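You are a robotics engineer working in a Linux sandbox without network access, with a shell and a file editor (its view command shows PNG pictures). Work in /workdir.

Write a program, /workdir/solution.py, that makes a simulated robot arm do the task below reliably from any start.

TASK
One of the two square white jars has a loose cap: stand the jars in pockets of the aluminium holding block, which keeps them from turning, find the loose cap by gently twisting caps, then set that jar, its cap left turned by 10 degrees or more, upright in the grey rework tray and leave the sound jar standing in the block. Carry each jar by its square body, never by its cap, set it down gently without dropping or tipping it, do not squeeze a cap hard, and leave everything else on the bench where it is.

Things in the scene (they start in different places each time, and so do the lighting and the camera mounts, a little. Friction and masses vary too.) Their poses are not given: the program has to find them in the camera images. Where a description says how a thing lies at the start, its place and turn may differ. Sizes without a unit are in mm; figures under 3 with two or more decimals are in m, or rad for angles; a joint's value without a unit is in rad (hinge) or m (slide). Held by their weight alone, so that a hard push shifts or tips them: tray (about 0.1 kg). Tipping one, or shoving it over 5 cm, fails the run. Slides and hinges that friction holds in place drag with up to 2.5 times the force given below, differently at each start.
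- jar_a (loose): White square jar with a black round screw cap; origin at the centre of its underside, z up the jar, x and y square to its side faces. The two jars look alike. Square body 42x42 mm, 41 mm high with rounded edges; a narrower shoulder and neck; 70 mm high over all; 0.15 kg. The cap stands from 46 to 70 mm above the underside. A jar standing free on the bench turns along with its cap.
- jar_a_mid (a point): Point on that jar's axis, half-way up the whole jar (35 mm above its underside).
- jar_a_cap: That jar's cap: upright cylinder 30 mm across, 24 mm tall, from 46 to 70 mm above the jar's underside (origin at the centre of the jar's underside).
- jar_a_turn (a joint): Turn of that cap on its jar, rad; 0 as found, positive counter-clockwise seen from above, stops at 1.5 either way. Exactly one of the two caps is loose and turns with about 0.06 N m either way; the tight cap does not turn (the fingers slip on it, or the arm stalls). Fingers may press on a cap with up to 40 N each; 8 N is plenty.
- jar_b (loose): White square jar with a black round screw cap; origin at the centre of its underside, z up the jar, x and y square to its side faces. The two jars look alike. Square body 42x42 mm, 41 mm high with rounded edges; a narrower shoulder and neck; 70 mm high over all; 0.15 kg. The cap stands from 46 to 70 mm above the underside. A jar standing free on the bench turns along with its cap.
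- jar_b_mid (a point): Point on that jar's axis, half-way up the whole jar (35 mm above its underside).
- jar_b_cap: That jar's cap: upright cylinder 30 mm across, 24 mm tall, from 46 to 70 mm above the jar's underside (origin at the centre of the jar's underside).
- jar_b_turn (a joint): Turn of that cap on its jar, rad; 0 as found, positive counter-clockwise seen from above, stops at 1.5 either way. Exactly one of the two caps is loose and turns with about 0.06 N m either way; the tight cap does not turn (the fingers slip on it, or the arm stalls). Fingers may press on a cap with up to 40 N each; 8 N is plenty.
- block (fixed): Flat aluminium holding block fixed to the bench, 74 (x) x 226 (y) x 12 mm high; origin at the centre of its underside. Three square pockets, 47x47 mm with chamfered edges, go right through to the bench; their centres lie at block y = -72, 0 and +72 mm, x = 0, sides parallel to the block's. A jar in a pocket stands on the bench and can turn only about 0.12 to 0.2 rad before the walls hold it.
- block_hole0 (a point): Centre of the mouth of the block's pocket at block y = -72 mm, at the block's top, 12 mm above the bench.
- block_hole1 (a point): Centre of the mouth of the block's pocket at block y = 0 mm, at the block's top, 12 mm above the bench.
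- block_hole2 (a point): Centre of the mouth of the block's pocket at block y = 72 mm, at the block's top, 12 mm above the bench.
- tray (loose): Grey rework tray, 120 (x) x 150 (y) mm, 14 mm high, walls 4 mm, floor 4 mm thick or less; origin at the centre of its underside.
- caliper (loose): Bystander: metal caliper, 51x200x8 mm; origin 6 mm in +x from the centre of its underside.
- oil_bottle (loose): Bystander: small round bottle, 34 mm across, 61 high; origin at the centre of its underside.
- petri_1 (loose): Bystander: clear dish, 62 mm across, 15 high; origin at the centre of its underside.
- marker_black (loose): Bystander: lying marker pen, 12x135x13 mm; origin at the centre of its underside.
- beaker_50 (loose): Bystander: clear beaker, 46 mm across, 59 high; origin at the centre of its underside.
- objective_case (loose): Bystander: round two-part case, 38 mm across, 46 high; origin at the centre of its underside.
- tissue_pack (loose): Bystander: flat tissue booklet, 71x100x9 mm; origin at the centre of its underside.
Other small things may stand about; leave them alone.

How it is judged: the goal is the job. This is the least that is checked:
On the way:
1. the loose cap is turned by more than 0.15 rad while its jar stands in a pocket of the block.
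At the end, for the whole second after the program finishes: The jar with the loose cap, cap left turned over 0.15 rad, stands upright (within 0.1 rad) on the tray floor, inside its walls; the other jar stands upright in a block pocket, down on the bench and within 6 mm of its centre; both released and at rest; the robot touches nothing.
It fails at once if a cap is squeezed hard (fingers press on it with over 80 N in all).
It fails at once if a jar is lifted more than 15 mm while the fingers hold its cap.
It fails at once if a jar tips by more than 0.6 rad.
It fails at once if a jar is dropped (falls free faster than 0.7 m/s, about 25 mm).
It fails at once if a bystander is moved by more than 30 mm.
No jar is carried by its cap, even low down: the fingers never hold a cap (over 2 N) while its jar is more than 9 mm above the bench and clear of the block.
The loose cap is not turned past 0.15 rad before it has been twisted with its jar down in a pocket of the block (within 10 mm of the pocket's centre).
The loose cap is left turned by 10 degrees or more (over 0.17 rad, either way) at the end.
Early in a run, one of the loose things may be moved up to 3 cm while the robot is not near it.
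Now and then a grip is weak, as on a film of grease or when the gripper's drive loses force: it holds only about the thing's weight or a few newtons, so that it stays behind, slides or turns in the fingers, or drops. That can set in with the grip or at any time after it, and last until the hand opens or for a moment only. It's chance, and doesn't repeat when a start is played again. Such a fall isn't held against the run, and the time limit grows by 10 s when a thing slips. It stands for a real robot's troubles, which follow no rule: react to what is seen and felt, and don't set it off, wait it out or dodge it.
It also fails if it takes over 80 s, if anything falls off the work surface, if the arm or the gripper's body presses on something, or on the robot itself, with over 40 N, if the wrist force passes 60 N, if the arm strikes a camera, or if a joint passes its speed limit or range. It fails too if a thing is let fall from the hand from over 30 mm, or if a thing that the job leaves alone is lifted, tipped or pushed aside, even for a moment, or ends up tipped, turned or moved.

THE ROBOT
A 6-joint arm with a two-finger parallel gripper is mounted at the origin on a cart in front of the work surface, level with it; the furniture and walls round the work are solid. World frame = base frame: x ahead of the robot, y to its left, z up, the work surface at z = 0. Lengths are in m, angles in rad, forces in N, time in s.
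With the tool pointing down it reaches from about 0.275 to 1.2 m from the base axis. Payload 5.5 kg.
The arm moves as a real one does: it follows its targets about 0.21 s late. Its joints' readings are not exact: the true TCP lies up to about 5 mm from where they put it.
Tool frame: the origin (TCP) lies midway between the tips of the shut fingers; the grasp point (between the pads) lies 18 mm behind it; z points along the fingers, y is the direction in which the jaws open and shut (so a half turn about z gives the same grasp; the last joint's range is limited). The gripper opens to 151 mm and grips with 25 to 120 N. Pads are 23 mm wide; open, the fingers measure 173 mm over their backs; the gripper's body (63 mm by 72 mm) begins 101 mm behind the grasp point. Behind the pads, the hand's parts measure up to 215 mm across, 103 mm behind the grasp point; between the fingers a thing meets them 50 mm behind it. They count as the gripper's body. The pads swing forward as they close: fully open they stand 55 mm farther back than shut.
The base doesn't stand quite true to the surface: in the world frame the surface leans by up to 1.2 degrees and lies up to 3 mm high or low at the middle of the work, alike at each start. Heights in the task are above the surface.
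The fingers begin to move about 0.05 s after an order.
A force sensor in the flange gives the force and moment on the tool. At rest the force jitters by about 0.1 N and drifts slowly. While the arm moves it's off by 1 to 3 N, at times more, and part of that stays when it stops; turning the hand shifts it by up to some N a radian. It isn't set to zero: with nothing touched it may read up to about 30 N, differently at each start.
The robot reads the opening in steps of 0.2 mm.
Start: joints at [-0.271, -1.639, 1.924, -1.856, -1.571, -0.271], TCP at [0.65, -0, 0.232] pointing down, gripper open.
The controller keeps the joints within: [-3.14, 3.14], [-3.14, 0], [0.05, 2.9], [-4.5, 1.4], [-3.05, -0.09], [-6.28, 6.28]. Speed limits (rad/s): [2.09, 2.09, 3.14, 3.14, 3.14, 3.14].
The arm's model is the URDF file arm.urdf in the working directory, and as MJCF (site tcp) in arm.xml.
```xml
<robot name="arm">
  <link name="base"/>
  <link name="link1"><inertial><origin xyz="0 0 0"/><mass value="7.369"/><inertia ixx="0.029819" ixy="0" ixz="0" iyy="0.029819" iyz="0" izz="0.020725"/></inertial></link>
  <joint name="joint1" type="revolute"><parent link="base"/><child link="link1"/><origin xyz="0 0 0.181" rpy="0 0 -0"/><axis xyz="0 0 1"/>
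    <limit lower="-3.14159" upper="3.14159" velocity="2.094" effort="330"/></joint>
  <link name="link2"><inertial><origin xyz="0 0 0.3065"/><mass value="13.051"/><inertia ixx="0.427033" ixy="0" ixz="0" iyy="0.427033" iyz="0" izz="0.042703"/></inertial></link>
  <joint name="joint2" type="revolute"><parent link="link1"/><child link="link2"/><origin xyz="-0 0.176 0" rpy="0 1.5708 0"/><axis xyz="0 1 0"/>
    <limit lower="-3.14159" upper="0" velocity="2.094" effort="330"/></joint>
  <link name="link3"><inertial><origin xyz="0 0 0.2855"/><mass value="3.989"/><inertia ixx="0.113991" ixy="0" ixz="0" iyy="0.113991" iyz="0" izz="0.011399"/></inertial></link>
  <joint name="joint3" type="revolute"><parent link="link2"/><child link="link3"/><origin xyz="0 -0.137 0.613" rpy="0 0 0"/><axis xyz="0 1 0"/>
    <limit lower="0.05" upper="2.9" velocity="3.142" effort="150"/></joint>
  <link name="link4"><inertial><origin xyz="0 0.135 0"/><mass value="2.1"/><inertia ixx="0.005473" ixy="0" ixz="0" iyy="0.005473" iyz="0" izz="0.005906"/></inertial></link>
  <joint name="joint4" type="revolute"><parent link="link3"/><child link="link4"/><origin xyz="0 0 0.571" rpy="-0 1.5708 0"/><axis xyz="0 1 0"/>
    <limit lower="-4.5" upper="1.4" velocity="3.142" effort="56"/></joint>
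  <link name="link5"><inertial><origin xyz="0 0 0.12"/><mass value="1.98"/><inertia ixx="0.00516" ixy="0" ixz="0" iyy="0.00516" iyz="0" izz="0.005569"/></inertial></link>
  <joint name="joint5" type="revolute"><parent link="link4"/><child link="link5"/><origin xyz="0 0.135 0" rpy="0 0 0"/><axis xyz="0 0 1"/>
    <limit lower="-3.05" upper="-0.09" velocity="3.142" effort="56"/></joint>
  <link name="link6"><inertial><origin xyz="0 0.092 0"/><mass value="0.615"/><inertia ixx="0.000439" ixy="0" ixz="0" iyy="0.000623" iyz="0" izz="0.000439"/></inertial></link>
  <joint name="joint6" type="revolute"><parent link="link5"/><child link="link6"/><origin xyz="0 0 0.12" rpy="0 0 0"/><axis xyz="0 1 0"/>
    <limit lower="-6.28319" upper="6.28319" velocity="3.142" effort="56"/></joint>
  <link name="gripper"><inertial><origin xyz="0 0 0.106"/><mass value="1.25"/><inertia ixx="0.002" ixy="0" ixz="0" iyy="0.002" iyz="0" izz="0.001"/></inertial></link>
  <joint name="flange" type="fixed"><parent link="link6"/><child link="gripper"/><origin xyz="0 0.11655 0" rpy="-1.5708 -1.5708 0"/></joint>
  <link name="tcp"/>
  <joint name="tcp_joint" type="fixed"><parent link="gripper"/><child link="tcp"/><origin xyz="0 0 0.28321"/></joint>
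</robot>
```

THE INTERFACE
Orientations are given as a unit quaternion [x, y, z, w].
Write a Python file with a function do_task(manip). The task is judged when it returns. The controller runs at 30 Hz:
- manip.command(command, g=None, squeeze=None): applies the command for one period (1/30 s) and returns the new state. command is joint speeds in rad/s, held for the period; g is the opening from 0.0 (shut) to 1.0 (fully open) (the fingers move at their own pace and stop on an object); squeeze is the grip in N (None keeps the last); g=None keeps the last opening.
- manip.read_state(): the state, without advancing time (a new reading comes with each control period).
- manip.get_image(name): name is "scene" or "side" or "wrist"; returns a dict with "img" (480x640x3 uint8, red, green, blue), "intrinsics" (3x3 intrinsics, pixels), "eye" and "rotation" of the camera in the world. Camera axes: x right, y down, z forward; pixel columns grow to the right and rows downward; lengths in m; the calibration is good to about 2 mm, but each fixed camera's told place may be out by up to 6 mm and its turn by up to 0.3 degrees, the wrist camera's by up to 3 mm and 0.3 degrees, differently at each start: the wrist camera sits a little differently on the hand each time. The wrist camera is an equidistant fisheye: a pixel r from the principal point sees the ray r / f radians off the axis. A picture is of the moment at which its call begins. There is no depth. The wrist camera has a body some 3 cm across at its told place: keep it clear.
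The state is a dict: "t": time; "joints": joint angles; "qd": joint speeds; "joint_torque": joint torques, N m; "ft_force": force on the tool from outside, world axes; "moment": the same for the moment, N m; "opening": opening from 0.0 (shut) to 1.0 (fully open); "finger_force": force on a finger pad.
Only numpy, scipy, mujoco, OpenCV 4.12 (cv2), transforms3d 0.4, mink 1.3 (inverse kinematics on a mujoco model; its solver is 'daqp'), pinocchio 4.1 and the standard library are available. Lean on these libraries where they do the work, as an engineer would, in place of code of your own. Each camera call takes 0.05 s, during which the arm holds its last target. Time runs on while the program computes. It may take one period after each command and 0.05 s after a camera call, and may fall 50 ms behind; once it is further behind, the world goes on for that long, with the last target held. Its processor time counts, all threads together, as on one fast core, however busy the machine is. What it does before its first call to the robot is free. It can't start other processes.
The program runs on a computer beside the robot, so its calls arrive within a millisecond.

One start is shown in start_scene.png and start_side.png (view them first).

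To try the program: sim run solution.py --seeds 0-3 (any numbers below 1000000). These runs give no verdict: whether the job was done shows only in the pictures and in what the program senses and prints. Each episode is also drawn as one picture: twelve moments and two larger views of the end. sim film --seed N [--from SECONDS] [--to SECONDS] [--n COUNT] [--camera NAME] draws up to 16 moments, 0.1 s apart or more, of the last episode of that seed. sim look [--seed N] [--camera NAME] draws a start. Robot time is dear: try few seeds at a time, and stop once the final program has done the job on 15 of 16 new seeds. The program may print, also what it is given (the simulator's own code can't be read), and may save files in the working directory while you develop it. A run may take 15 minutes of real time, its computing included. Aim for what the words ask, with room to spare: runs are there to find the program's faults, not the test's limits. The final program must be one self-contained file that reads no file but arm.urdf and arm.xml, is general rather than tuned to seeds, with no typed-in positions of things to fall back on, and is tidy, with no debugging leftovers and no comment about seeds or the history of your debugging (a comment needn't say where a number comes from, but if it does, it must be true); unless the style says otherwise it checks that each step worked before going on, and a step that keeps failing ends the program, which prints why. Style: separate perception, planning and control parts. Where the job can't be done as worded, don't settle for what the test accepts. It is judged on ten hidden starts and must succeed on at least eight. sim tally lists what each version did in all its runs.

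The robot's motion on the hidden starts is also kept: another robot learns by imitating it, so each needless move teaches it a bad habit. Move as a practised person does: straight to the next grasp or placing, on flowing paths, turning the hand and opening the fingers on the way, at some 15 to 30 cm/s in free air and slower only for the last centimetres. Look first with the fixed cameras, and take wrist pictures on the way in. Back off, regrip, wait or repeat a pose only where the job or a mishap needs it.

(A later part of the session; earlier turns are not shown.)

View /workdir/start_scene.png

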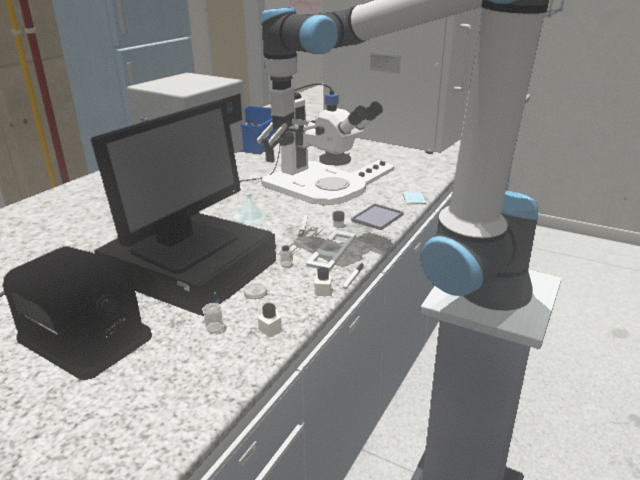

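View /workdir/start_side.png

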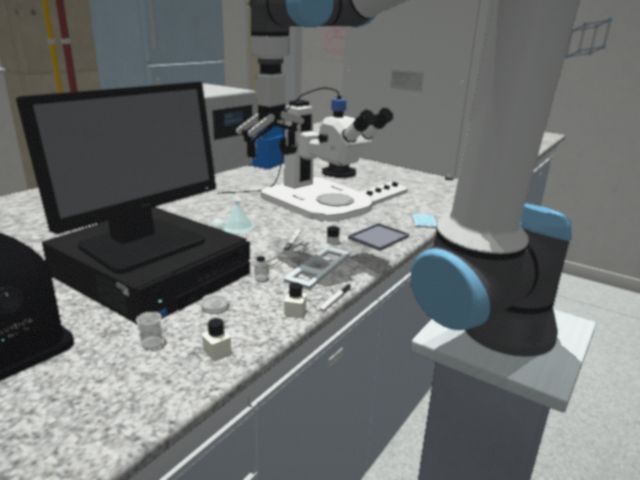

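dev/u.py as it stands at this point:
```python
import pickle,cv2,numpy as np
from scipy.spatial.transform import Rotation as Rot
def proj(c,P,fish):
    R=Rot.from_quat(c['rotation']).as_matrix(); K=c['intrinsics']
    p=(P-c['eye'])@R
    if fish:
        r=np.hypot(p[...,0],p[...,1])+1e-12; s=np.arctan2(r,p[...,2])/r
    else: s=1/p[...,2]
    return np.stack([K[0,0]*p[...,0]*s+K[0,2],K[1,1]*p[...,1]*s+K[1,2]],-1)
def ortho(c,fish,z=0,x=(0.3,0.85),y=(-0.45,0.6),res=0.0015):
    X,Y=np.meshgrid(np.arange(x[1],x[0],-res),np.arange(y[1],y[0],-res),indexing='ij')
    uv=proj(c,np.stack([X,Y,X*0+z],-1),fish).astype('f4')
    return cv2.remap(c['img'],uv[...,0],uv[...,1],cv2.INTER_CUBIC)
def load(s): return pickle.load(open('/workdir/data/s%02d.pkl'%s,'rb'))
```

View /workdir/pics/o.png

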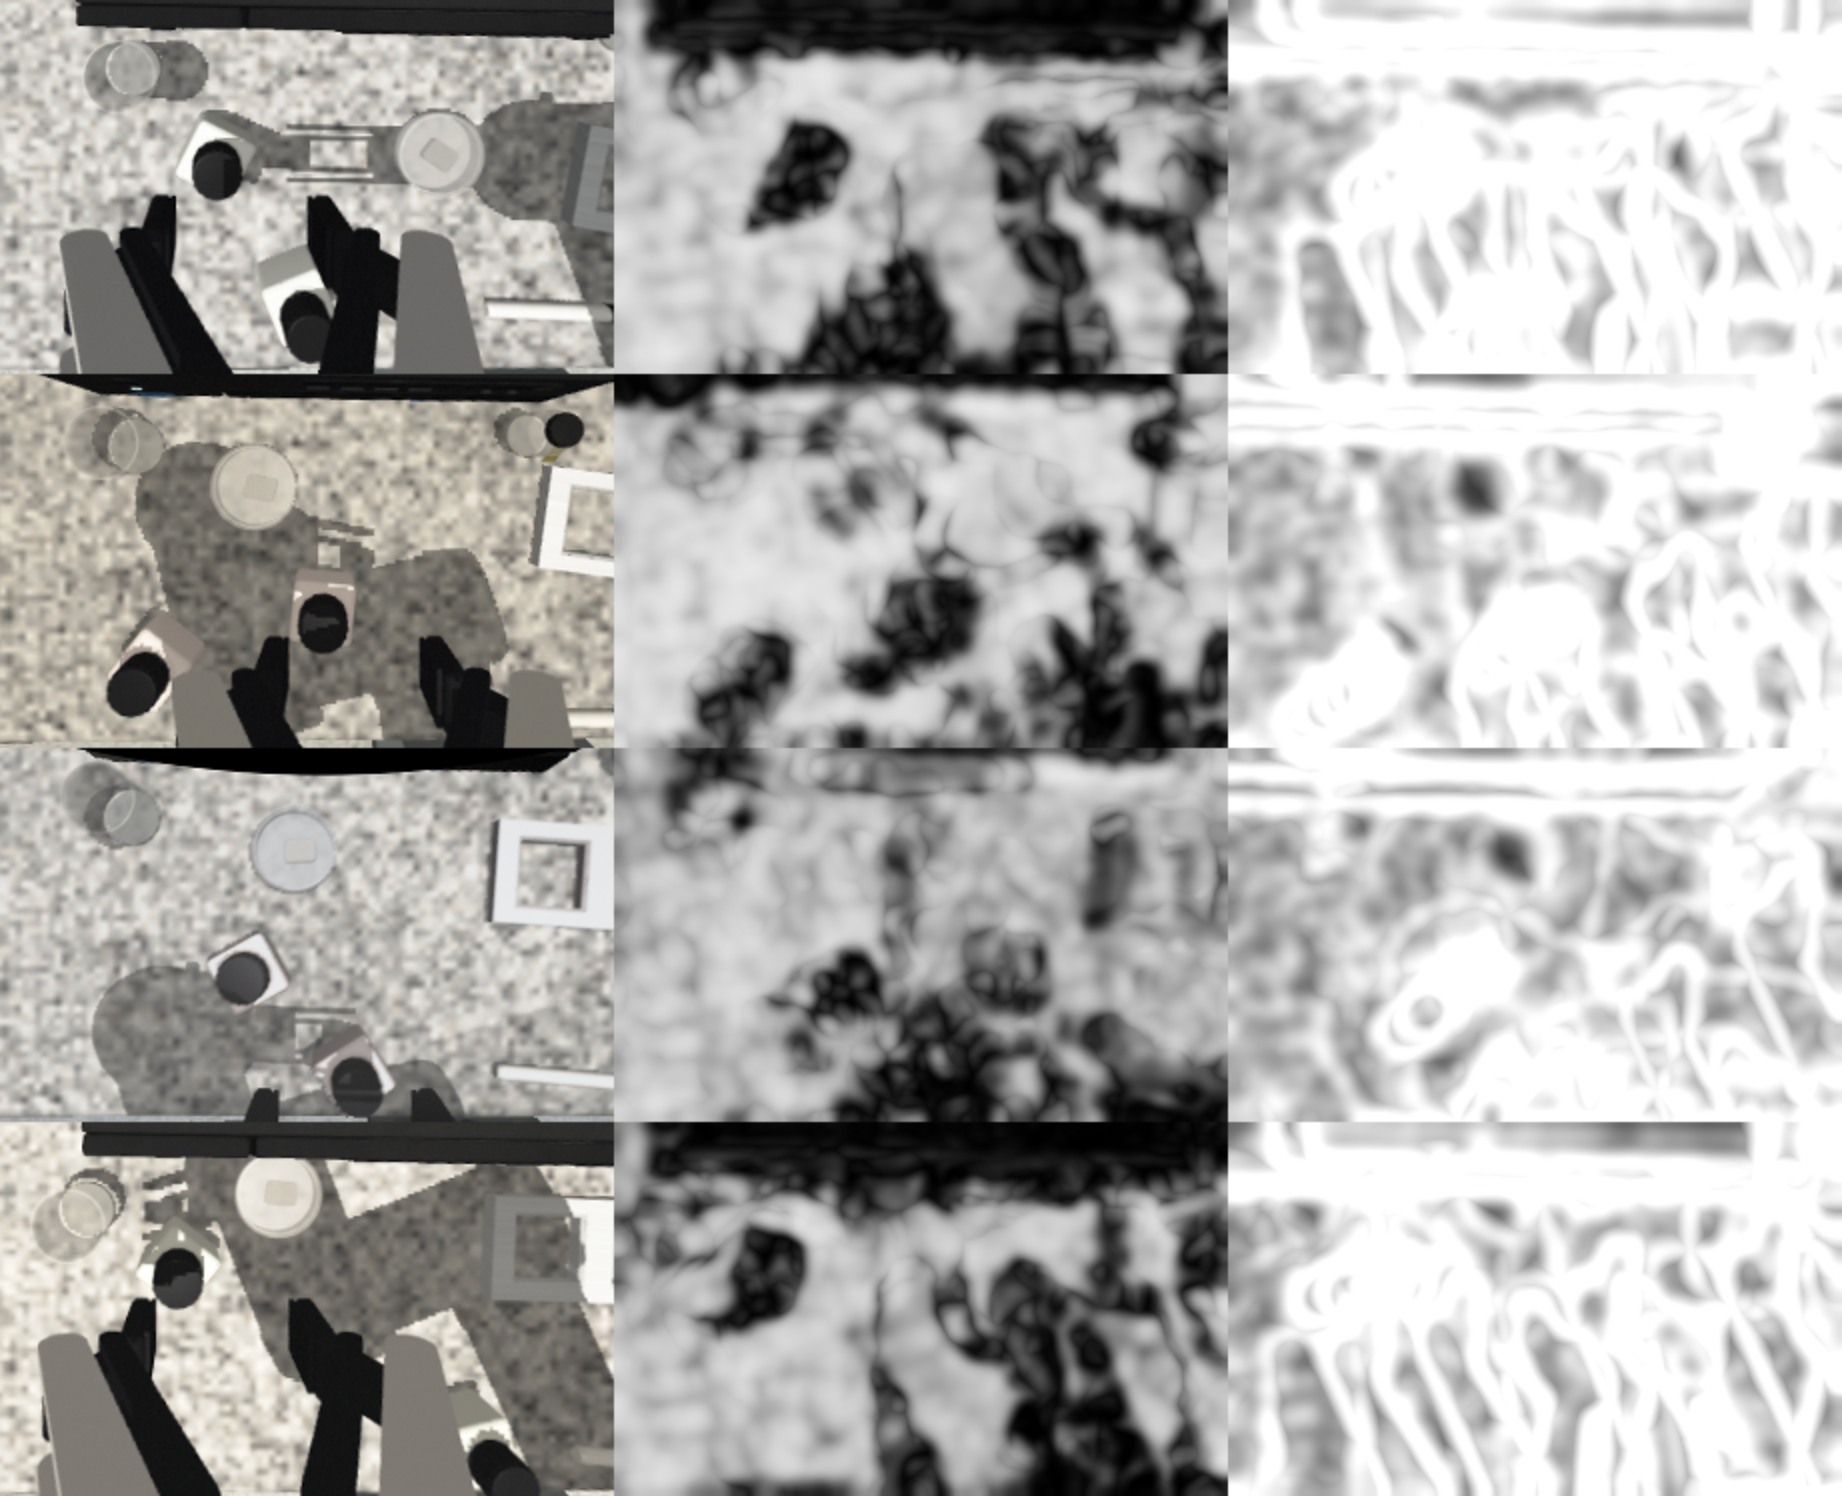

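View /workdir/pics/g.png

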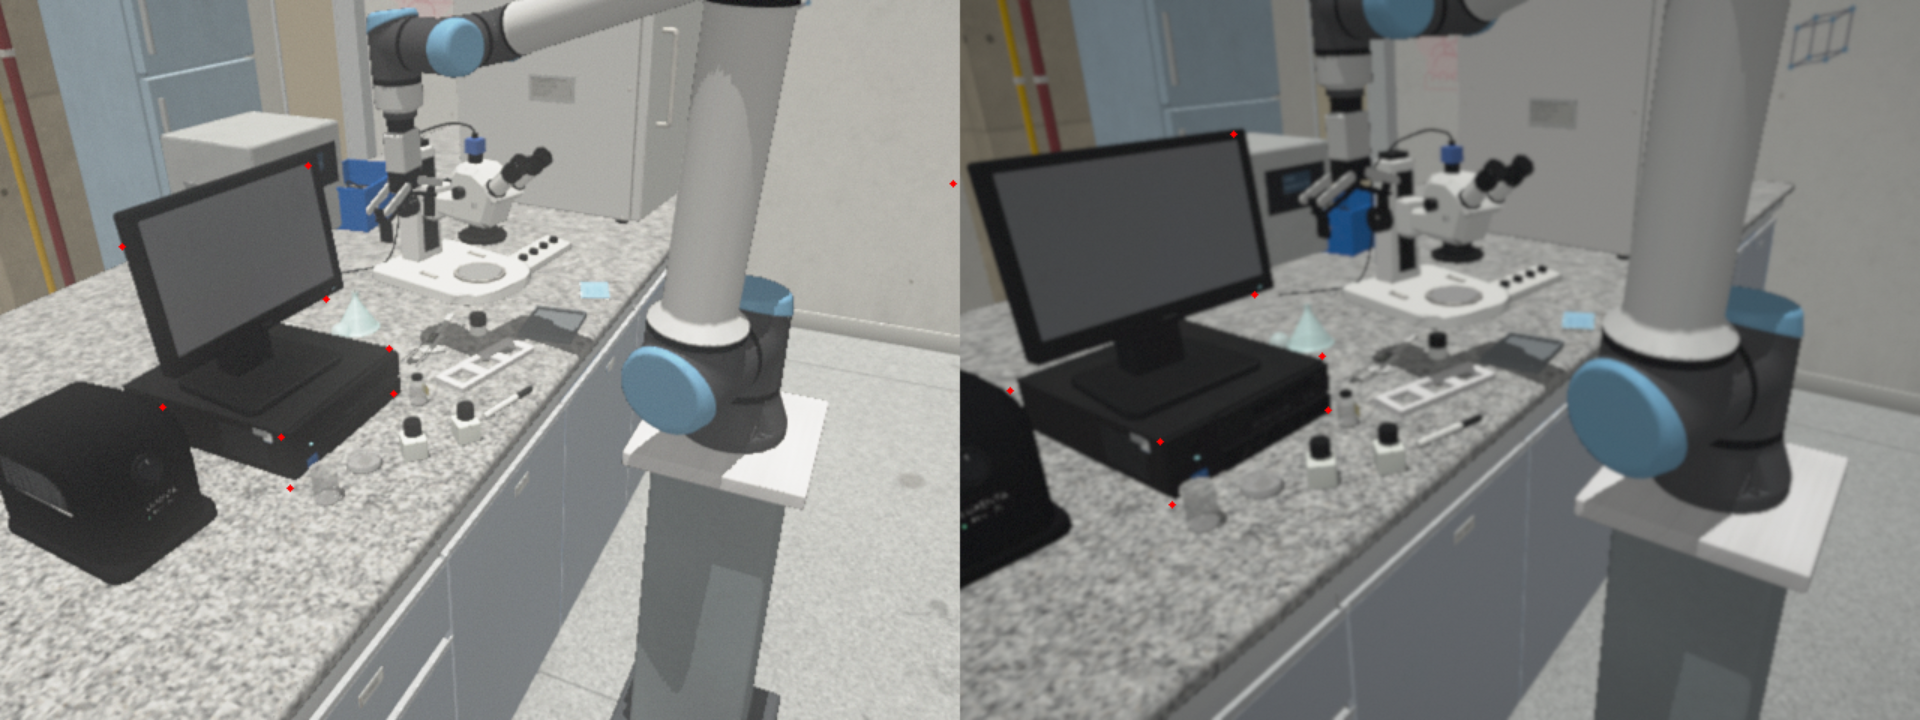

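```bash
cd /workdir/dev; cat > p_head.py <<'E'
"""Find the jar with the loose cap and set it in the rework tray.

Both jars are stood in the end pockets of the holding block, their caps are
twisted while the wrist moment is watched, and the jar whose cap gives way is
carried to the tray.

Parts: PERCEPTION (pictures -> poses), PLANNING (poses -> grasps and paths),
CONTROL (paths -> joint speeds) and the TASK, which ties them together.
A pose is an array [x, y, z, yaw] in the world frame; units are m, rad, N, s.
"""
from collections import deque, namedtuple

import cv2
import mink
import mujoco
import numpy as np
from scipy.spatial.transform import Rotation

cv2.setNumThreads(1)

# Things
JAR_WIDTH, JAR_BODY_TOP = 0.042, 0.041
CAP_RADIUS, CAP_BOTTOM, CAP_TOP = 0.015, 0.046, 0.070
BLOCK_HALF, BLOCK_TOP = (0.037, 0.113), 0.012
POCKET_HALF, POCKET_CHAMFER, POCKET_PITCH = 0.0235, 0.002, 0.072
TRAY_HALF, TRAY_TOP, TRAY_WALL, TRAY_FLOOR = (0.060, 0.075), 0.014, 0.004, 0.004

# Hand
FULL_OPENING = 0.151
PAD_HALF_WIDTH, PAD_LENGTH = 0.0115, 0.036
FINGER_LINK = 0.080         # swing radius that draws open pads 55 mm back

QUARTER = np.pi / 2


class TaskError(Exception):
    """A step has failed for good."""


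def wrap(angle, period):
    """The equivalent of an angle that lies nearest to zero."""
    return (angle + period / 2) % period - period / 2


def turned(points, yaw):
    """3-D points turned about z."""
    c, s = np.cos(yaw), np.sin(yaw)
    return np.asarray(points) @ np.array([[c, s, 0], [-s, c, 0], [0, 0, 1]])


def to_world(pose, points):
    return turned(points, pose[3]) + pose[:3]


def to_local(pose, points):
    return turned(points - pose[:3], -pose[3])


def box(xs, ys, zs):
    return np.array([(x, y, z) for x in xs for y in ys for z in zs])


def pad_retreat(width):
    """How far above the TCP the finger tips stand at this opening."""
    return FINGER_LINK - np.sqrt(FINGER_LINK ** 2 - (width / 2) ** 2)


E
cat > p_perc.py <<'E'
# =============================================================================
# PERCEPTION
# =============================================================================

class View:
    """One calibrated picture, with a mask of the pixels that are not hidden."""

    def __init__(self, picture, fisheye=False):
        self.grey = cv2.cvtColor(picture["img"], cv2.COLOR_RGB2GRAY).astype(np.float32)
        self.log = cv2.log(self.grey + 20)
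        self.intrinsics = np.asarray(picture["intrinsics"])
        self.eye = np.array(picture["eye"], float)
        self.axes = Rotation.from_quat(picture["rotation"]).as_matrix()
        self.fisheye = fisheye
        self.clear = np.zeros(self.grey.shape, np.uint8)
        self.clear[4:-4, 4:-4] = 1

    def project(self, points):
        p = (points - self.eye) @ self.axes
        if self.fisheye:
            radius = np.hypot(p[..., 0], p[..., 1]) + 1e-12
            scale = np.arctan2(radius, p[..., 2]) / radius
        else:
            scale = 1 / p[..., 2]
        return p[..., :2] * scale[..., None] * np.diag(self.intrinsics)[:2] + self.intrinsics[:2, 2]

    def hide(self, corners):
        """Mask out a convex solid that stands in the way."""
        hull = cv2.convexHull(np.round(self.project(corners)).astype(np.int32))
        cv2.fillConvexPoly(self.clear, hull, 0)


def sample(image, pixels):
    """Bilinear values of an image at an array of pixels; 0 outside it."""
    rows = pixels.reshape(pixels.shape[0], -1, 2).astype(np.float32)
    return cv2.remap(image, rows, None, cv2.INTER_LINEAR).reshape(pixels.shape[:-1])


def hand_solids(width):
    """Convex solids round the hand's parts, from the TCP, z up, jaws along y."""
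    tip = pad_retreat(width)
    solids = [box((-0.04, 0.04), (-0.045, 0.045), (0.118, 0.19))]
    for side in (-1, 1):
        pad = width / 2 - 0.003
        solids.append(np.vstack([box((-0.015, 0.015), side * (pad + np.array([0, 0.017])), (tip,)),
                                 box((-0.016, 0.016), side * (pad + np.array([0, 0.025])), (tip + 0.045,))]))
        solids.append(np.vstack([box((-0.018, 0.029), side * (pad + np.array([0.008, 0.040])), (tip + 0.040,)),
                                 box((-0.018, 0.032), side * np.array([0.006, 0.045]), (0.125,))]))
    return solids


def jar_solid(pose):
    half = JAR_WIDTH / 2 + 0.003
    return to_world(pose, np.vstack([box((-half, half), (-half, half), (0, JAR_BODY_TOP)),
                                     box((-0.017, 0.017), (-0.017, 0.017), (CAP_TOP,))]))


# ---- Outlines: the edges that a thing shows to an eye given in its own frame.

# Short pieces of edge: points (piece, sample, 3), and for each piece a
# direction across it that points to the brighter side.
Edges = namedtuple("Edges", "points bright")
ALONG = np.linspace(0.1, 0.9, 5)[:, None]
SIDES = [(np.array([x, y, 0.0]), np.array([-y, x, 0.0])) for x, y in ((1, 0), (0, 1), (-1, 0), (0, -1))]


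def line_edges(start, end, bright, pieces=1):
    steps = (np.arange(pieces)[:, None, None] + ALONG) / pieces
    return Edges(start + steps * (np.asarray(end) - start), np.tile(bright, (pieces, 1)))


def join(parts):
    return Edges(*(np.concatenate(field) for field in zip(*parts)))


def side_edges(centre, half, side, height, sign, piece_length=0.025, trim=0.002):
    """One side of a level rectangle; sign is +1 if it is brighter outside."""
    out, along = side
    middle = np.array([*centre, height]) + out * (np.abs(out[:2]) @ half)
    length = np.abs(along[:2]) @ half - trim
    return line_edges(middle - along * length, middle + along * length, sign * out,
                      max(1, round(2 * length / piece_length)))


def cap_outline(eye):
    """The black cap's silhouette: near half of the lower rim, far half of the upper."""
    angle = np.pi / 8 * (np.arange(16)[:, None] + ALONG.T) + np.arctan2(eye[1], eye[0]) - QUARTER
    radial = np.stack([np.cos(angle), np.sin(angle), np.zeros_like(angle)], -1)
    points = CAP_RADIUS * radial
    points[:8, :, 2], points[8:, :, 2] = CAP_BOTTOM, CAP_TOP
    return Edges(points, radial[:, len(ALONG) // 2])


def body_outline(eye):
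    """The edges of the jar's square body that its cap does not cover."""
    half = np.full(2, JAR_WIDTH / 2)
    parts = []
    for side in SIDES:
        parts.append(side_edges((0, 0), half - 0.0005, side, JAR_BODY_TOP - 0.001, -1, 0.017, 0.004))
        if side[0] @ eye > JAR_WIDTH:
            parts.append(side_edges((0, 0), half, side, 0.001, -1, 0.017, 0.004))
    edges = join(parts)
    middle = edges.points[:, len(ALONG) // 2]
    covered = np.zeros(len(middle), bool)
    for height in (0.05, 0.06, CAP_TOP):
        ray = middle + (eye - middle) * ((height - middle[:, 2]) / (eye[2] - middle[:, 2]))[:, None]
        covered |= np.hypot(ray[:, 0], ray[:, 1]) < CAP_RADIUS + 0.003
    return Edges(edges.points[~covered], edges.bright[~covered])


def block_outline(eye):
    """The bright top face; where a pocket's wall shows, the chamfer's lower edge is the clearer."""
    parts = [side_edges((0, 0), np.array(BLOCK_HALF), side, BLOCK_TOP, -1) for side in SIDES]
    for y in (-POCKET_PITCH, 0, POCKET_PITCH):
        for side in SIDES:
            wall_shows = POCKET_HALF - side[0] @ (eye - (0, y, 0)) > 0.15 * eye[2]
            chamfer = POCKET_CHAMFER * wall_shows
            half = np.full(2, POCKET_HALF + POCKET_CHAMFER - chamfer)
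            parts.append(side_edges((0, y), half, side, BLOCK_TOP - chamfer, 1))
    return join(parts)


def tray_outline(eye):
    """The dark tray's silhouette: the foot of the walls that face the eye, the top of the others."""
    half = np.array(TRAY_HALF)
    faces = [side[0] @ eye > np.abs(side[0][:2]) @ half for side in SIDES]
    return join([side_edges((0, 0), half, side, 0 if facing else TRAY_TOP, 1)
                 for side, facing in zip(SIDES, faces)])


def pad_outline(width):
    """The black pads' tips: the gripping edge and the front edge of each."""
    tip = pad_retreat(width)
    parts = []
    for side in (-1, 1):
        y = side * width / 2
        parts.append(line_edges(np.array([0.010, y, tip]), (-0.010, y, tip), (0, -side, 0), 2))
        parts.append(line_edges(np.array([PAD_HALF_WIDTH, y + side * 0.004, tip]),
                                (PAD_HALF_WIDTH, y + side * 0.008, tip), (1, 0, 0)))
    return join(parts)


# ---- Fitting outlines to pictures.

# Edges found in a view: model point, picture normal, distance along it, weight.
Matches = namedtuple("Matches", "view points normals distances weights")


def draw_edges(view, pose, edges):
    """Pixels of an outline, and unit normals in the picture towards the brighter side."""
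    points = to_world(pose, edges.points)
    pixels = view.project(points)
    normals = (pixels[:, -1] - pixels[:, 0])[:, ::-1] * (1, -1)
    across = view.project(points[:, 0] + 1e-4 * turned(edges.bright, pose[3])) - pixels[:, 0]
    normals *= (np.sign((normals * across).sum(1)) / (np.linalg.norm(normals, axis=1) + 1e-9))[:, None]
    return pixels, normals


def search_edges(view, pose, edges, reach, step, contrast):
    """Slide an outline over the bench; returns the best pose and its score (1 at most)."""
    _, normals = draw_edges(view, pose, edges)
    steps = np.arange(-reach, reach + step / 2, step)
    shifts = box(steps, steps, (0,))
    pixels = view.project(to_world(pose, edges.points[:, 1::2]) + shifts[:, None, None])
    gap = 0.7 * step * view.intrinsics[0, 0] / np.linalg.norm(view.eye - pose[:3]) + 1
    rise = sample(view.log, pixels + gap * normals[:, None]) - sample(view.log, pixels - gap * normals[:, None])
    clear = sample(view.clear, pixels)
    scores = (np.tanh(rise / contrast) * clear).sum((1, 2)) / np.maximum(clear.sum((1, 2)), 0.7 * clear[0].size)
    best = scores.argmax()
    return pose + np.append(shifts[best], 0), scores[best]


def edge_profiles(view, pixels, normals, offsets):
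    """Relative rise in brightness across each piece of edge, at each offset along its normal."""
    at = pixels[:, :, None] + offsets[:, None] * normals[:, None, None]
    half = 0.75 * normals[:, None, None]
    ahead, behind = sample(view.grey, at + half).mean(1), sample(view.grey, at - half).mean(1)
    level = (ahead + behind).mean(1, keepdims=True) / 2 + 20
    return (ahead - behind) / level * sample(view.clear, pixels).min(1)[:, None]


def match_edges(view, pose, edges, reach, contrast):
    """Find each piece of edge within reach pixels of where the pose puts it."""
    pixels, normals = draw_edges(view, pose, edges)
    offsets = np.arange(-reach, reach + 0.25, 0.5)
    rise = edge_profiles(view, pixels, normals, offsets)
    rows, peak = np.arange(len(rise)), rise.argmax(1).clip(1, len(offsets) - 2)
    before, top, after = (rise[rows, peak + k] for k in (-1, 0, 1))
    found = (top >= before) & (top >= after) & (top > contrast / 3)
    offset = offsets[peak] + 0.25 * (before - after) / np.minimum(before - 2 * top + after, -1e-6)
    middle = len(ALONG) // 2
    distances = (pixels[:, middle] * normals).sum(1) + offset
    return Matches(view, edges.points[found, middle], normals[found], distances[found],
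                   np.minimum(top / contrast, 1)[found])


def edge_errors(matches, pose):
    pixels = matches.view.project(to_world(pose, matches.points))
    return (pixels * matches.normals).sum(1) - matches.distances


def solve_pose(all_matches, pose, prior, spread):
    """Robust Gauss-Newton fit of a pose to matched edges and to a prior with this spread."""
    def errors(trial):
        return np.concatenate([edge_errors(matches, trial) for matches in all_matches])

    error = errors(pose)
    jacobian = np.stack([(errors(pose + 1e-5 * axis) - error) / 1e-5 for axis in np.eye(4)], 1)
    weights = np.concatenate([matches.weights for matches in all_matches])
    stiffness = 1 / np.square(spread)
    step = np.zeros(4)
    for scale in (3.0, 1.5, 1.0, 0.7, 0.7):
        weighted = jacobian.T * (weights / (1 + ((error + jacobian @ step) / scale) ** 2))
        step = np.linalg.solve(weighted @ jacobian + np.diag(stiffness),
                               stiffness * (prior - pose) - weighted @ error)
    return pose + step


class Thing:
    """A thing on the bench, whose pose is refined with each wrist picture that shows it."""

    MOVED = 0.006           # a jump beyond this means that earlier pictures are out of date
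    FADE = 0.6              # weight that earlier pictures keep when a new one comes

    def __init__(self, pose, outline, contrast, min_score):
        self.pose = np.array(pose, float)
        self.outline, self.contrast, self.min_score = outline, contrast, min_score
        self.history = []

    def edges(self, view, pose):
        return self.outline(to_local(pose, view.eye))

    def update(self, view, reach):
        """Look for the thing within reach of where it was; True if it is seen."""
        edges = self.edges(view, self.pose)
        pose, score = search_edges(view, self.pose, edges, reach, 0.003, 3 * self.contrast)
        self.score = score
        if score < self.min_score:
            return False
        if np.linalg.norm((pose - self.pose)[:2]) > self.MOVED:
            self.history = []
        history = [m._replace(weights=m.weights * self.FADE) for m in self.history[-5:]]
        prior, spread = pose, (0.02, 0.02, 0.003, 0.2)
        for pixels in (6, 3, 2):
            matches = match_edges(view, pose, edges, pixels, self.contrast)
            if len(matches.points) < len(edges.points) / 3:
                return False
            pose = solve_pose(history + [matches], pose, prior, spread)
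        self.pose, self.history = pose, history + [matches]
        return True


class Jar(Thing):
    """The cap gives the jar's place; votes from the body's edges give its yaw."""

    YAWS = np.arange(30) * QUARTER / 30

    def __init__(self, pose):
        super().__init__(pose, cap_outline, contrast=0.1, min_score=0.65)
        self.votes = np.zeros(len(self.YAWS))

    def update(self, view, reach):
        if not super().update(view, reach):
            return False
        votes = np.array([self.body_support(view, yaw) for yaw in self.YAWS])
        self.votes = votes + self.FADE * self.votes * (len(self.history) > 1)
        smooth = 2 * self.votes + np.roll(self.votes, 1) + np.roll(self.votes, -1)
        best = smooth.argmax()
        before, top, after = smooth[best - 1], smooth[best], smooth[(best + 1) % len(smooth)]
        fraction = 0.5 * (before - after) / min(before - 2 * top + after, -1e-6)
        self.turn = wrap(self.YAWS[best] + fraction * self.YAWS[1], QUARTER)
        return True

    def body_support(self, view, yaw):
        pose = np.append(self.pose[:3], yaw)
        pixels, normals = draw_edges(view, pose, body_outline(to_local(pose, view.eye)))
        rise = edge_profiles(view, pixels, normals, np.array([-0.7, 0, 0.7]))
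        return np.tanh(np.maximum(rise, -0.5 * rise).max(1) / 0.1).mean()
E
cat p_head.py p_perc.py > perc.py; cat > t1.py <<'E'
from u import *
from perc import *
import time
np.set_printoptions(precision=4,suppress=True,linewidth=200)
m=mujoco.MjModel.from_xml_path('../arm.xml'); dd=mujoco.MjData(m)
def fk(q):
    dd.qpos[:]=q; mujoco.mj_kinematics(m,dd); R=dd.site_xmat[0].reshape(3,3)
    return np.r_[dd.site_xpos[0],np.arctan2(R[1,0],R[0,0])]
def draw(im,v,pose,e,col,S=2):
    for p in v.project(to_world(pose,e.points)).reshape(-1,2): cv2.circle(im,(int((p[0]+.5)*S),int((p[1]+.5)*S)),0,col,-1)
T={2:((.507,.406),(.399,.325),(.47,.016,-10),(.405,-.224,-14)),15:((.39,.319),(.444,.364),(.513,.076,-2),(.4,-.3,-6)),10:((.453,.313),(.417,.424),(.495,.04,-6),(.405,-.245,10)),18:((.522,.421),(.396,.226),(.522,.082,-2),(.42,-.224,2))}
if __name__=='__main__':
  out=[]
  for s in T:
    log,ims=pickle.load(open('../data/p2_%d.pkl'%s,'rb')); a,b,k,t=T[s]
    print('seed',s)
    th=[Jar([*a,0,0]),Jar([*b,0,0]),Thing([*k[:2],0,np.radians(k[2])],block_outline,.08,.35),Thing([*t[:2],0,np.radians(t[2])],tray_outline,.08,.5)]
    for i,(st,pic) in enumerate(ims):
        v=View(pic,True); h=fk(st['joints']); w=st['opening']*.151
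        e=pad_outline(w); p=h
        for r in (7,3): p=solve_pose([match_edges(v,p,e,r,.2)],p,h,(.003,.003,.003,1e-4))
        for so in hand_solids(w): v.hide(to_world(h,so))
        o=[]; im=cv2.resize(pic['img']*(.6+.4*v.clear[...,None]),None,fx=2,fy=2).astype('u1')
        for x in th:
            t0=time.time(); ok=x.update(v,.021)
            o.append(('%6.1f %6.1f %5.1f %5.1f'%(*(x.pose[:3]*1000),np.degrees(getattr(x,'turn',x.pose[3]))) if ok else ' '*25)+' s%.2f %2dms'%(x.score,(time.time()-t0)*1000))
            if ok: draw(im,v,x.pose,x.edges(v,x.pose),(255,0,0))
            if ok and hasattr(x,'turn'): q=np.r_[x.pose[:3],x.turn]; draw(im,v,q,body_outline(to_local(q,v.eye)),(0,0,255))
        print('%2d'%i,np.round((p-h)[:3]*1000,1),' | '.join(o))
        if i in (4,11) and s in (10,15): out.append(im[100:800,100:1100])
  cv2.imwrite('../pics/o.png',np.vstack([np.hstack(out[:2]),np.hstack(out[2:])])[...,::-1])
E
python t1.py
```

View /workdir/pics/o.png

```text
seed 2
 0 [-1.2 -0.3  1.2]  513.6  401.7   0.3 -24.3 s1.00 11ms |                           s0.58  0ms |                           s0.02  2ms |                           s0.00  1ms
 1 [-0.5 -0.2  2.1]  513.6  401.7   0.6 -25.7 s1.00 10ms |  406.0  316.7  -0.3  25.1 s1.00  9ms |                           s0.00  2ms |                           s0.04  1ms
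 2 [-0.9 -0.2  0.7]  512.7  402.4   0.1 -27.5 s1.00 11ms |                           s0.47  0ms |                           s0.08  2ms |                           s0.22  1ms
 3 [-1.1 -0.2  0.7]  511.8  402.3  -0.0 -27.4 s1.00 11ms |                           s0.00  0ms |                           s0.33  2ms |                           s0.36  1ms
 4 [-1.  -0.2  0.7]                           s0.50  1ms |                           s0.00  0ms |  472.7   22.4  -1.1 -10.2 s0.68  4ms |                           s0.14  1ms
 5 [-0.9 -0.2  0.7]  512.2  399.0   3.8 -25.9 s1.00 13ms |                           s0.00  0ms |  472.6   22.0  -0.7 -10.2 s0.66  4ms |                           s0.00  0ms
 6 [-1.1 -0.2  0.7]  512.2  398.7   4.9 -26.0 s1.00 10ms |                           s0.00  0ms |  472.7   22.0   0.3 -10.1 s0.57  4ms |                           s0.00  1ms
 7 [-1.1 -0.2  0.7]  512.3  398.7   5.8 -26.8 s1.00 11ms |                           s0.00  0ms |  472.8   22.2   1.1 -10.1 s0.44  4ms |                           s0.00  1ms
 8 [-1.  -0.2  0.7]  512.2  398.4   5.2 -27.1 s1.00 10ms |                           s0.00  0ms |  473.0   22.0   1.5 -10.1 s0.47  5ms |                           s0.00  0ms
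 9 [-0.4 -0.2  0.6]  511.9  398.1   3.0 -26.6 s1.00 11ms |                           s0.00  0ms |  473.2   20.4  -0.0 -10.0 s0.69  5ms |                           s0.08  1ms
10 [ 0.1 -0.2  0.4]  512.5  398.0   3.2 -25.4 s1.00 11ms |  413.9  342.7  -0.4  22.6 s0.83  9ms |  473.9   20.2  -0.1  -9.8 s0.73  5ms |                           s0.19  1ms
11 [-1.  -0.2  0.7]  513.1  397.7   3.7 -23.7 s0.71 11ms |  415.4  342.1   1.0  21.0 s1.00  9ms |  475.4   20.6   0.8 -10.3 s0.85  5ms |                           s0.26  1ms
12 [-1.  -0.2  0.7]                           s0.12  1ms |  416.5  341.4   2.0  20.7 s1.00 10ms |  476.1   20.7   1.3 -10.3 s0.79  5ms |                           s0.33  1ms
13 [-1.1 -0.2  0.7]                           s0.00  1ms |                           s0.17  0ms |  476.6   20.6   1.1 -10.2 s0.89  5ms |                           s0.23  1ms
14 [-1.  -0.2  0.7]                           s0.00  1ms |                           s0.00  0ms |  477.3   20.4   0.4 -10.1 s0.92  5ms |                           s0.19  1ms
seed 15
 0 [-1.1  0.6 -1.7]                           s0.61  1ms |                           s0.31  0ms |                           s0.38  2ms |                           s0.00  1ms
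 1 [ 0.1  0.9 -0.2]  396.7  326.7   0.2  29.0 s1.00  9ms |  452.6  374.0   0.7  36.1 s1.00 10ms |                           s0.27  2ms |                           s0.20  1ms
 2 [1.2 3.2 1.5]  396.0  327.2  -0.5  31.3 s1.00 10ms |  452.1  374.4   0.6  36.0 s1.00 10ms |  519.2   83.9   0.2  -3.4 s0.45  4ms |                           s0.40  1ms
 3 [1.1 3.1 1.4]                           s0.41  1ms |  452.6  373.4   1.3  34.7 s1.00 10ms |  517.5   83.9   2.0  -3.5 s0.63  4ms |                           s0.42  1ms
 4 [1.2 3.2 1.4]                           s0.15  1ms |  452.8  372.8   1.8  34.1 s0.98 10ms |  518.8   83.6   5.7  -3.8 s0.68  4ms |                           s0.04  1ms
 5 [1.1 3.2 1.2]                           s0.41  1ms |  455.5  367.8   6.3  32.6 s0.98 11ms |  519.6   83.0   5.5  -4.0 s0.75  4ms |                           s0.00  1ms
 6 [1.1 3.2 1.3]                           s0.38  1ms |  456.3  366.3   8.9  30.0 s0.99 10ms |  520.0   81.6   3.9  -4.0 s0.79  5ms |                           s0.00  0ms
 7 [1.  3.3 0.9]                           s0.33  1ms |  456.5  366.1   9.3  29.7 s0.99 11ms |  520.3   80.6   3.5  -4.1 s0.81  5ms |                           s0.00  0ms
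 8 [1.2 3.1 1.4]                           s0.29  1ms |  456.7  365.9   8.6  29.3 s0.99 10ms |  521.2   78.8   1.7  -4.0 s0.78  5ms |                           s0.00  1ms
 9 [1.1 3.1 1.4]                           s0.33  1ms |  456.6  366.1   6.8  29.5 s0.97 11ms |  521.8   77.6   0.1  -3.9 s0.71  5ms |                           s0.00  1ms
10 [1.2 3.1 1.5]                           s0.38  1ms |  456.6  366.5   5.0  29.3 s0.99 12ms |  522.3   76.7  -1.2  -3.9 s0.71  5ms |                           s0.11  1ms
11 [1.2 3.1 1.5]                           s0.50  0ms |  457.0  366.7   5.0  29.2 s1.00 13ms |  522.2   77.6   1.0  -3.8 s0.63  5ms |                           s0.34  1ms
12 [1.2 3.1 1.4]  386.9  299.5   1.6  40.5 s0.72 10ms |  457.4  366.5   6.2  28.8 s1.00 11ms |  522.4   79.1   3.2  -3.7 s0.66  5ms |                           s0.30  1ms
13 [1.2 3.1 1.5]  389.0  297.8   4.0  40.0 s0.97 10ms |                           s0.44  0ms |  522.2   78.9   3.9  -3.7 s0.64  5ms |                           s0.38  1ms
14 [1.2 3.1 1.4]                           s0.00  0ms |                           s0.00  0ms |  522.3   78.4   2.7  -3.5 s0.68  5ms |                           s0.44  1ms
seed 10
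 0 [-0.9  2.4 -0. ]                           s0.31  1ms |  414.4  436.3   0.3 -28.5 s1.00 10ms |                           s0.11  2ms |                           s0.00  1ms
 1 [-0.4  2.5 -0.2]  452.6  320.1  -0.0   5.2 s1.00  9ms |  414.6  436.0   0.7 -37.8 s1.00 11ms |                           s0.06  2ms |                           s0.29  1ms
 2 [-0.2  2.4  0.1]  452.6  319.8   0.1   0.2 s1.00  9ms |  414.7  435.5   1.0 -38.0 s1.00  9ms |                           s0.20  2ms |  426.4 -250.0   0.0   9.7 s0.69  2ms
 3 [-0.2  2.4 -0.2]  453.0  318.8   1.1  -3.0 s1.00 10ms |  415.1  434.3   2.0 -36.5 s1.00 11ms |  500.2   45.0  -1.3  -7.5 s0.72  3ms |  425.5 -255.2  -2.8   9.8 s0.96  2ms
 4 [-0.2  2.4 -0.2]                           s0.03  1ms |  415.7  433.0   3.1 -37.4 s1.00 10ms |  499.6   44.2  -2.0  -7.6 s0.81  4ms |                           s0.48  1ms
 5 [-0.2  2.4 -0.1]  453.4  317.9   2.4  -2.5 s1.00 12ms |  415.7  432.5   3.5 -36.9 s1.00 10ms |  499.4   43.6  -2.6  -7.7 s0.85  4ms |                           s0.00  0ms
 6 [-0.2  2.4 -0.2]  453.3  317.8   2.6  -4.4 s1.00 10ms |  415.6  432.5   3.5 -36.9 s1.00 13ms |  499.2   43.1  -3.1  -7.8 s0.86  5ms |                           s0.00  1ms
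 7 [-0.2  2.4 -0.2]  453.3  317.7   2.8  -4.9 s1.00 11ms |  415.4  432.4   3.6 -36.3 s1.00 11ms |  499.1   43.1  -2.8  -7.8 s0.86  5ms |                           s0.00  1ms
 8 [-0.3  2.4 -0.2]  453.3  317.6   2.9  -4.5 s0.89 12ms |  415.5  432.3   3.6 -36.2 s1.00 11ms |  499.1   43.0  -2.7  -7.7 s0.85  5ms |                           s0.00  1ms
 9 [-0.2  2.5 -0.1]  453.3  317.6   2.5  -4.8 s0.89 12ms |  415.7  432.2   3.9 -36.4 s1.00 10ms |  499.5   43.3  -2.4  -7.7 s0.86  5ms |                           s0.27  1ms
10 [-0.2  2.4 -0.1]  453.3  317.7   2.1  -3.9 s1.00 12ms |  416.0  432.0   4.4 -36.8 s1.00 11ms |  499.9   43.5  -2.1  -7.6 s0.82  5ms |  410.7 -248.0  -3.2   9.5 s0.79  2ms
11 [-0.2  2.4 -0.1]  453.5  317.7   2.2  -3.1 s1.00 11ms |  416.3  431.9   4.5 -36.9 s1.00 10ms |  500.2   43.8  -1.3  -7.6 s0.82  5ms |  409.8 -252.6  -8.5   9.7 s0.96  2ms
12 [-0.2  2.4  0. ]  453.7  317.6   2.3  -2.7 s1.00 12ms |                           s0.62  0ms |  500.7   44.1  -0.3  -7.5 s0.81  5ms |  408.1 -255.6 -13.0   9.9 s0.99  2ms
13 [-0.2  2.4 -0.1]  453.8  317.6   2.2  -2.2 s0.71 12ms |                           s0.00  0ms |  501.0   44.0   0.2  -7.5 s0.73  5ms |  408.1 -255.5 -13.7   9.8 s0.84  3ms
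14 [-0.2  2.5 -0. ]                           s0.00  1ms |                           s0.00  0ms |  501.1   43.6  -0.7  -7.5 s0.78  5ms |  409.3 -251.8 -10.7  10.0 s0.65  3ms
seed 18
 0 [-0.8 -0.1  3.4]  524.3  432.0   0.5 -39.6 s1.00 11ms |                           s0.03  0ms |                           s0.47  2ms |                           s0.00  1ms
 1 [-0.6  0.5  2.4]  524.4  431.7   1.2 -39.0 s1.00 10ms |                           s0.12  0ms |                           s0.24  2ms |                           s0.29  1ms
 2 [-0.9 -0.2  1.9]  524.0  431.7   1.3 -38.7 s1.00 11ms |                           s0.00  0ms |                           s0.15  2ms |  443.4 -236.4  -0.1   1.6 s0.75  2ms
 3 [-0.9 -0.2  2. ]  523.9  429.9   2.6 -38.3 s1.00 10ms |                           s0.00  2ms |  526.4   87.8   0.7  -1.9 s0.41  6ms |  458.9 -245.5  -2.4   2.2 s0.98  4ms
 4 [-0.9 -0.2  1.9]  524.0  428.9   3.5 -36.5 s0.82 19ms |                           s0.00  0ms |  526.1   87.4   1.7  -2.0 s0.64  4ms |                           s0.02  1ms
 5 [-0.9 -0.2  1.9]  523.9  425.8   6.7 -36.6 s1.00 11ms |                           s0.00  0ms |  525.9   87.0   2.8  -1.8 s0.69  4ms |                           s0.00  1ms
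 6 [-0.9 -0.2  1.9]  524.4  425.0   8.3 -37.3 s1.00 11ms |                           s0.03  0ms |  525.9   86.8   3.4  -1.9 s0.72  5ms |                           s0.00  1ms
 7 [-0.9 -0.2  2. ]  524.4  424.9   9.0 -37.5 s1.00 13ms |                           s0.07  0ms |  526.1   86.9   4.2  -1.9 s0.51  5ms |                           s0.00  0ms
 8 [-0.8 -0.2  1.9]  524.2  424.7   8.2 -38.0 s0.89 11ms |                           s0.00  0ms |  526.1   86.2   4.2  -1.9 s0.65  6ms |                           s0.00  1ms
 9 [-0.9 -0.2  1.9]  523.4  424.4   4.3 -38.8 s1.00 12ms |                           s0.00  0ms |  526.3   85.1   3.3  -1.7 s0.68  5ms |                           s0.00  1ms
10 [-0.9 -0.2  1.9]  524.4  424.5   5.3 -38.4 s1.00 11ms |                           s0.00  0ms |  526.8   84.4   2.9  -1.6 s0.64  8ms |                           s0.42  1ms
11 [-0.9 -0.2  1.9]  525.8  424.3   6.9 -38.8 s1.00 14ms |                           s0.05  0ms |  527.5   84.2   2.7  -1.7 s0.67  5ms |  459.5 -251.5  -4.2   2.3 s0.91  2ms
12 [-0.9 -0.1  2. ]  526.5  423.5   8.0 -39.0 s0.76 11ms |                           s0.38  0ms |  528.7   85.5   4.7  -2.0 s0.66  5ms |  458.1 -252.6  -6.5   2.0 s1.00  2ms
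13 [-0.8 -0.2  1.9]                           s0.00  1ms |  400.0  223.6  -0.6  13.1 s1.00  9ms |  529.4   84.8   4.6  -2.1 s0.78  5ms |  457.9 -254.0  -8.2   2.1 s1.00  2ms
14 [-0.8 -0.2  1.9]                           s0.00  1ms |                           s0.00  0ms |  530.8   81.1   4.9  -2.2 s0.77  5ms |  459.5 -248.8  -4.6   2.5 s0.64  4ms
```

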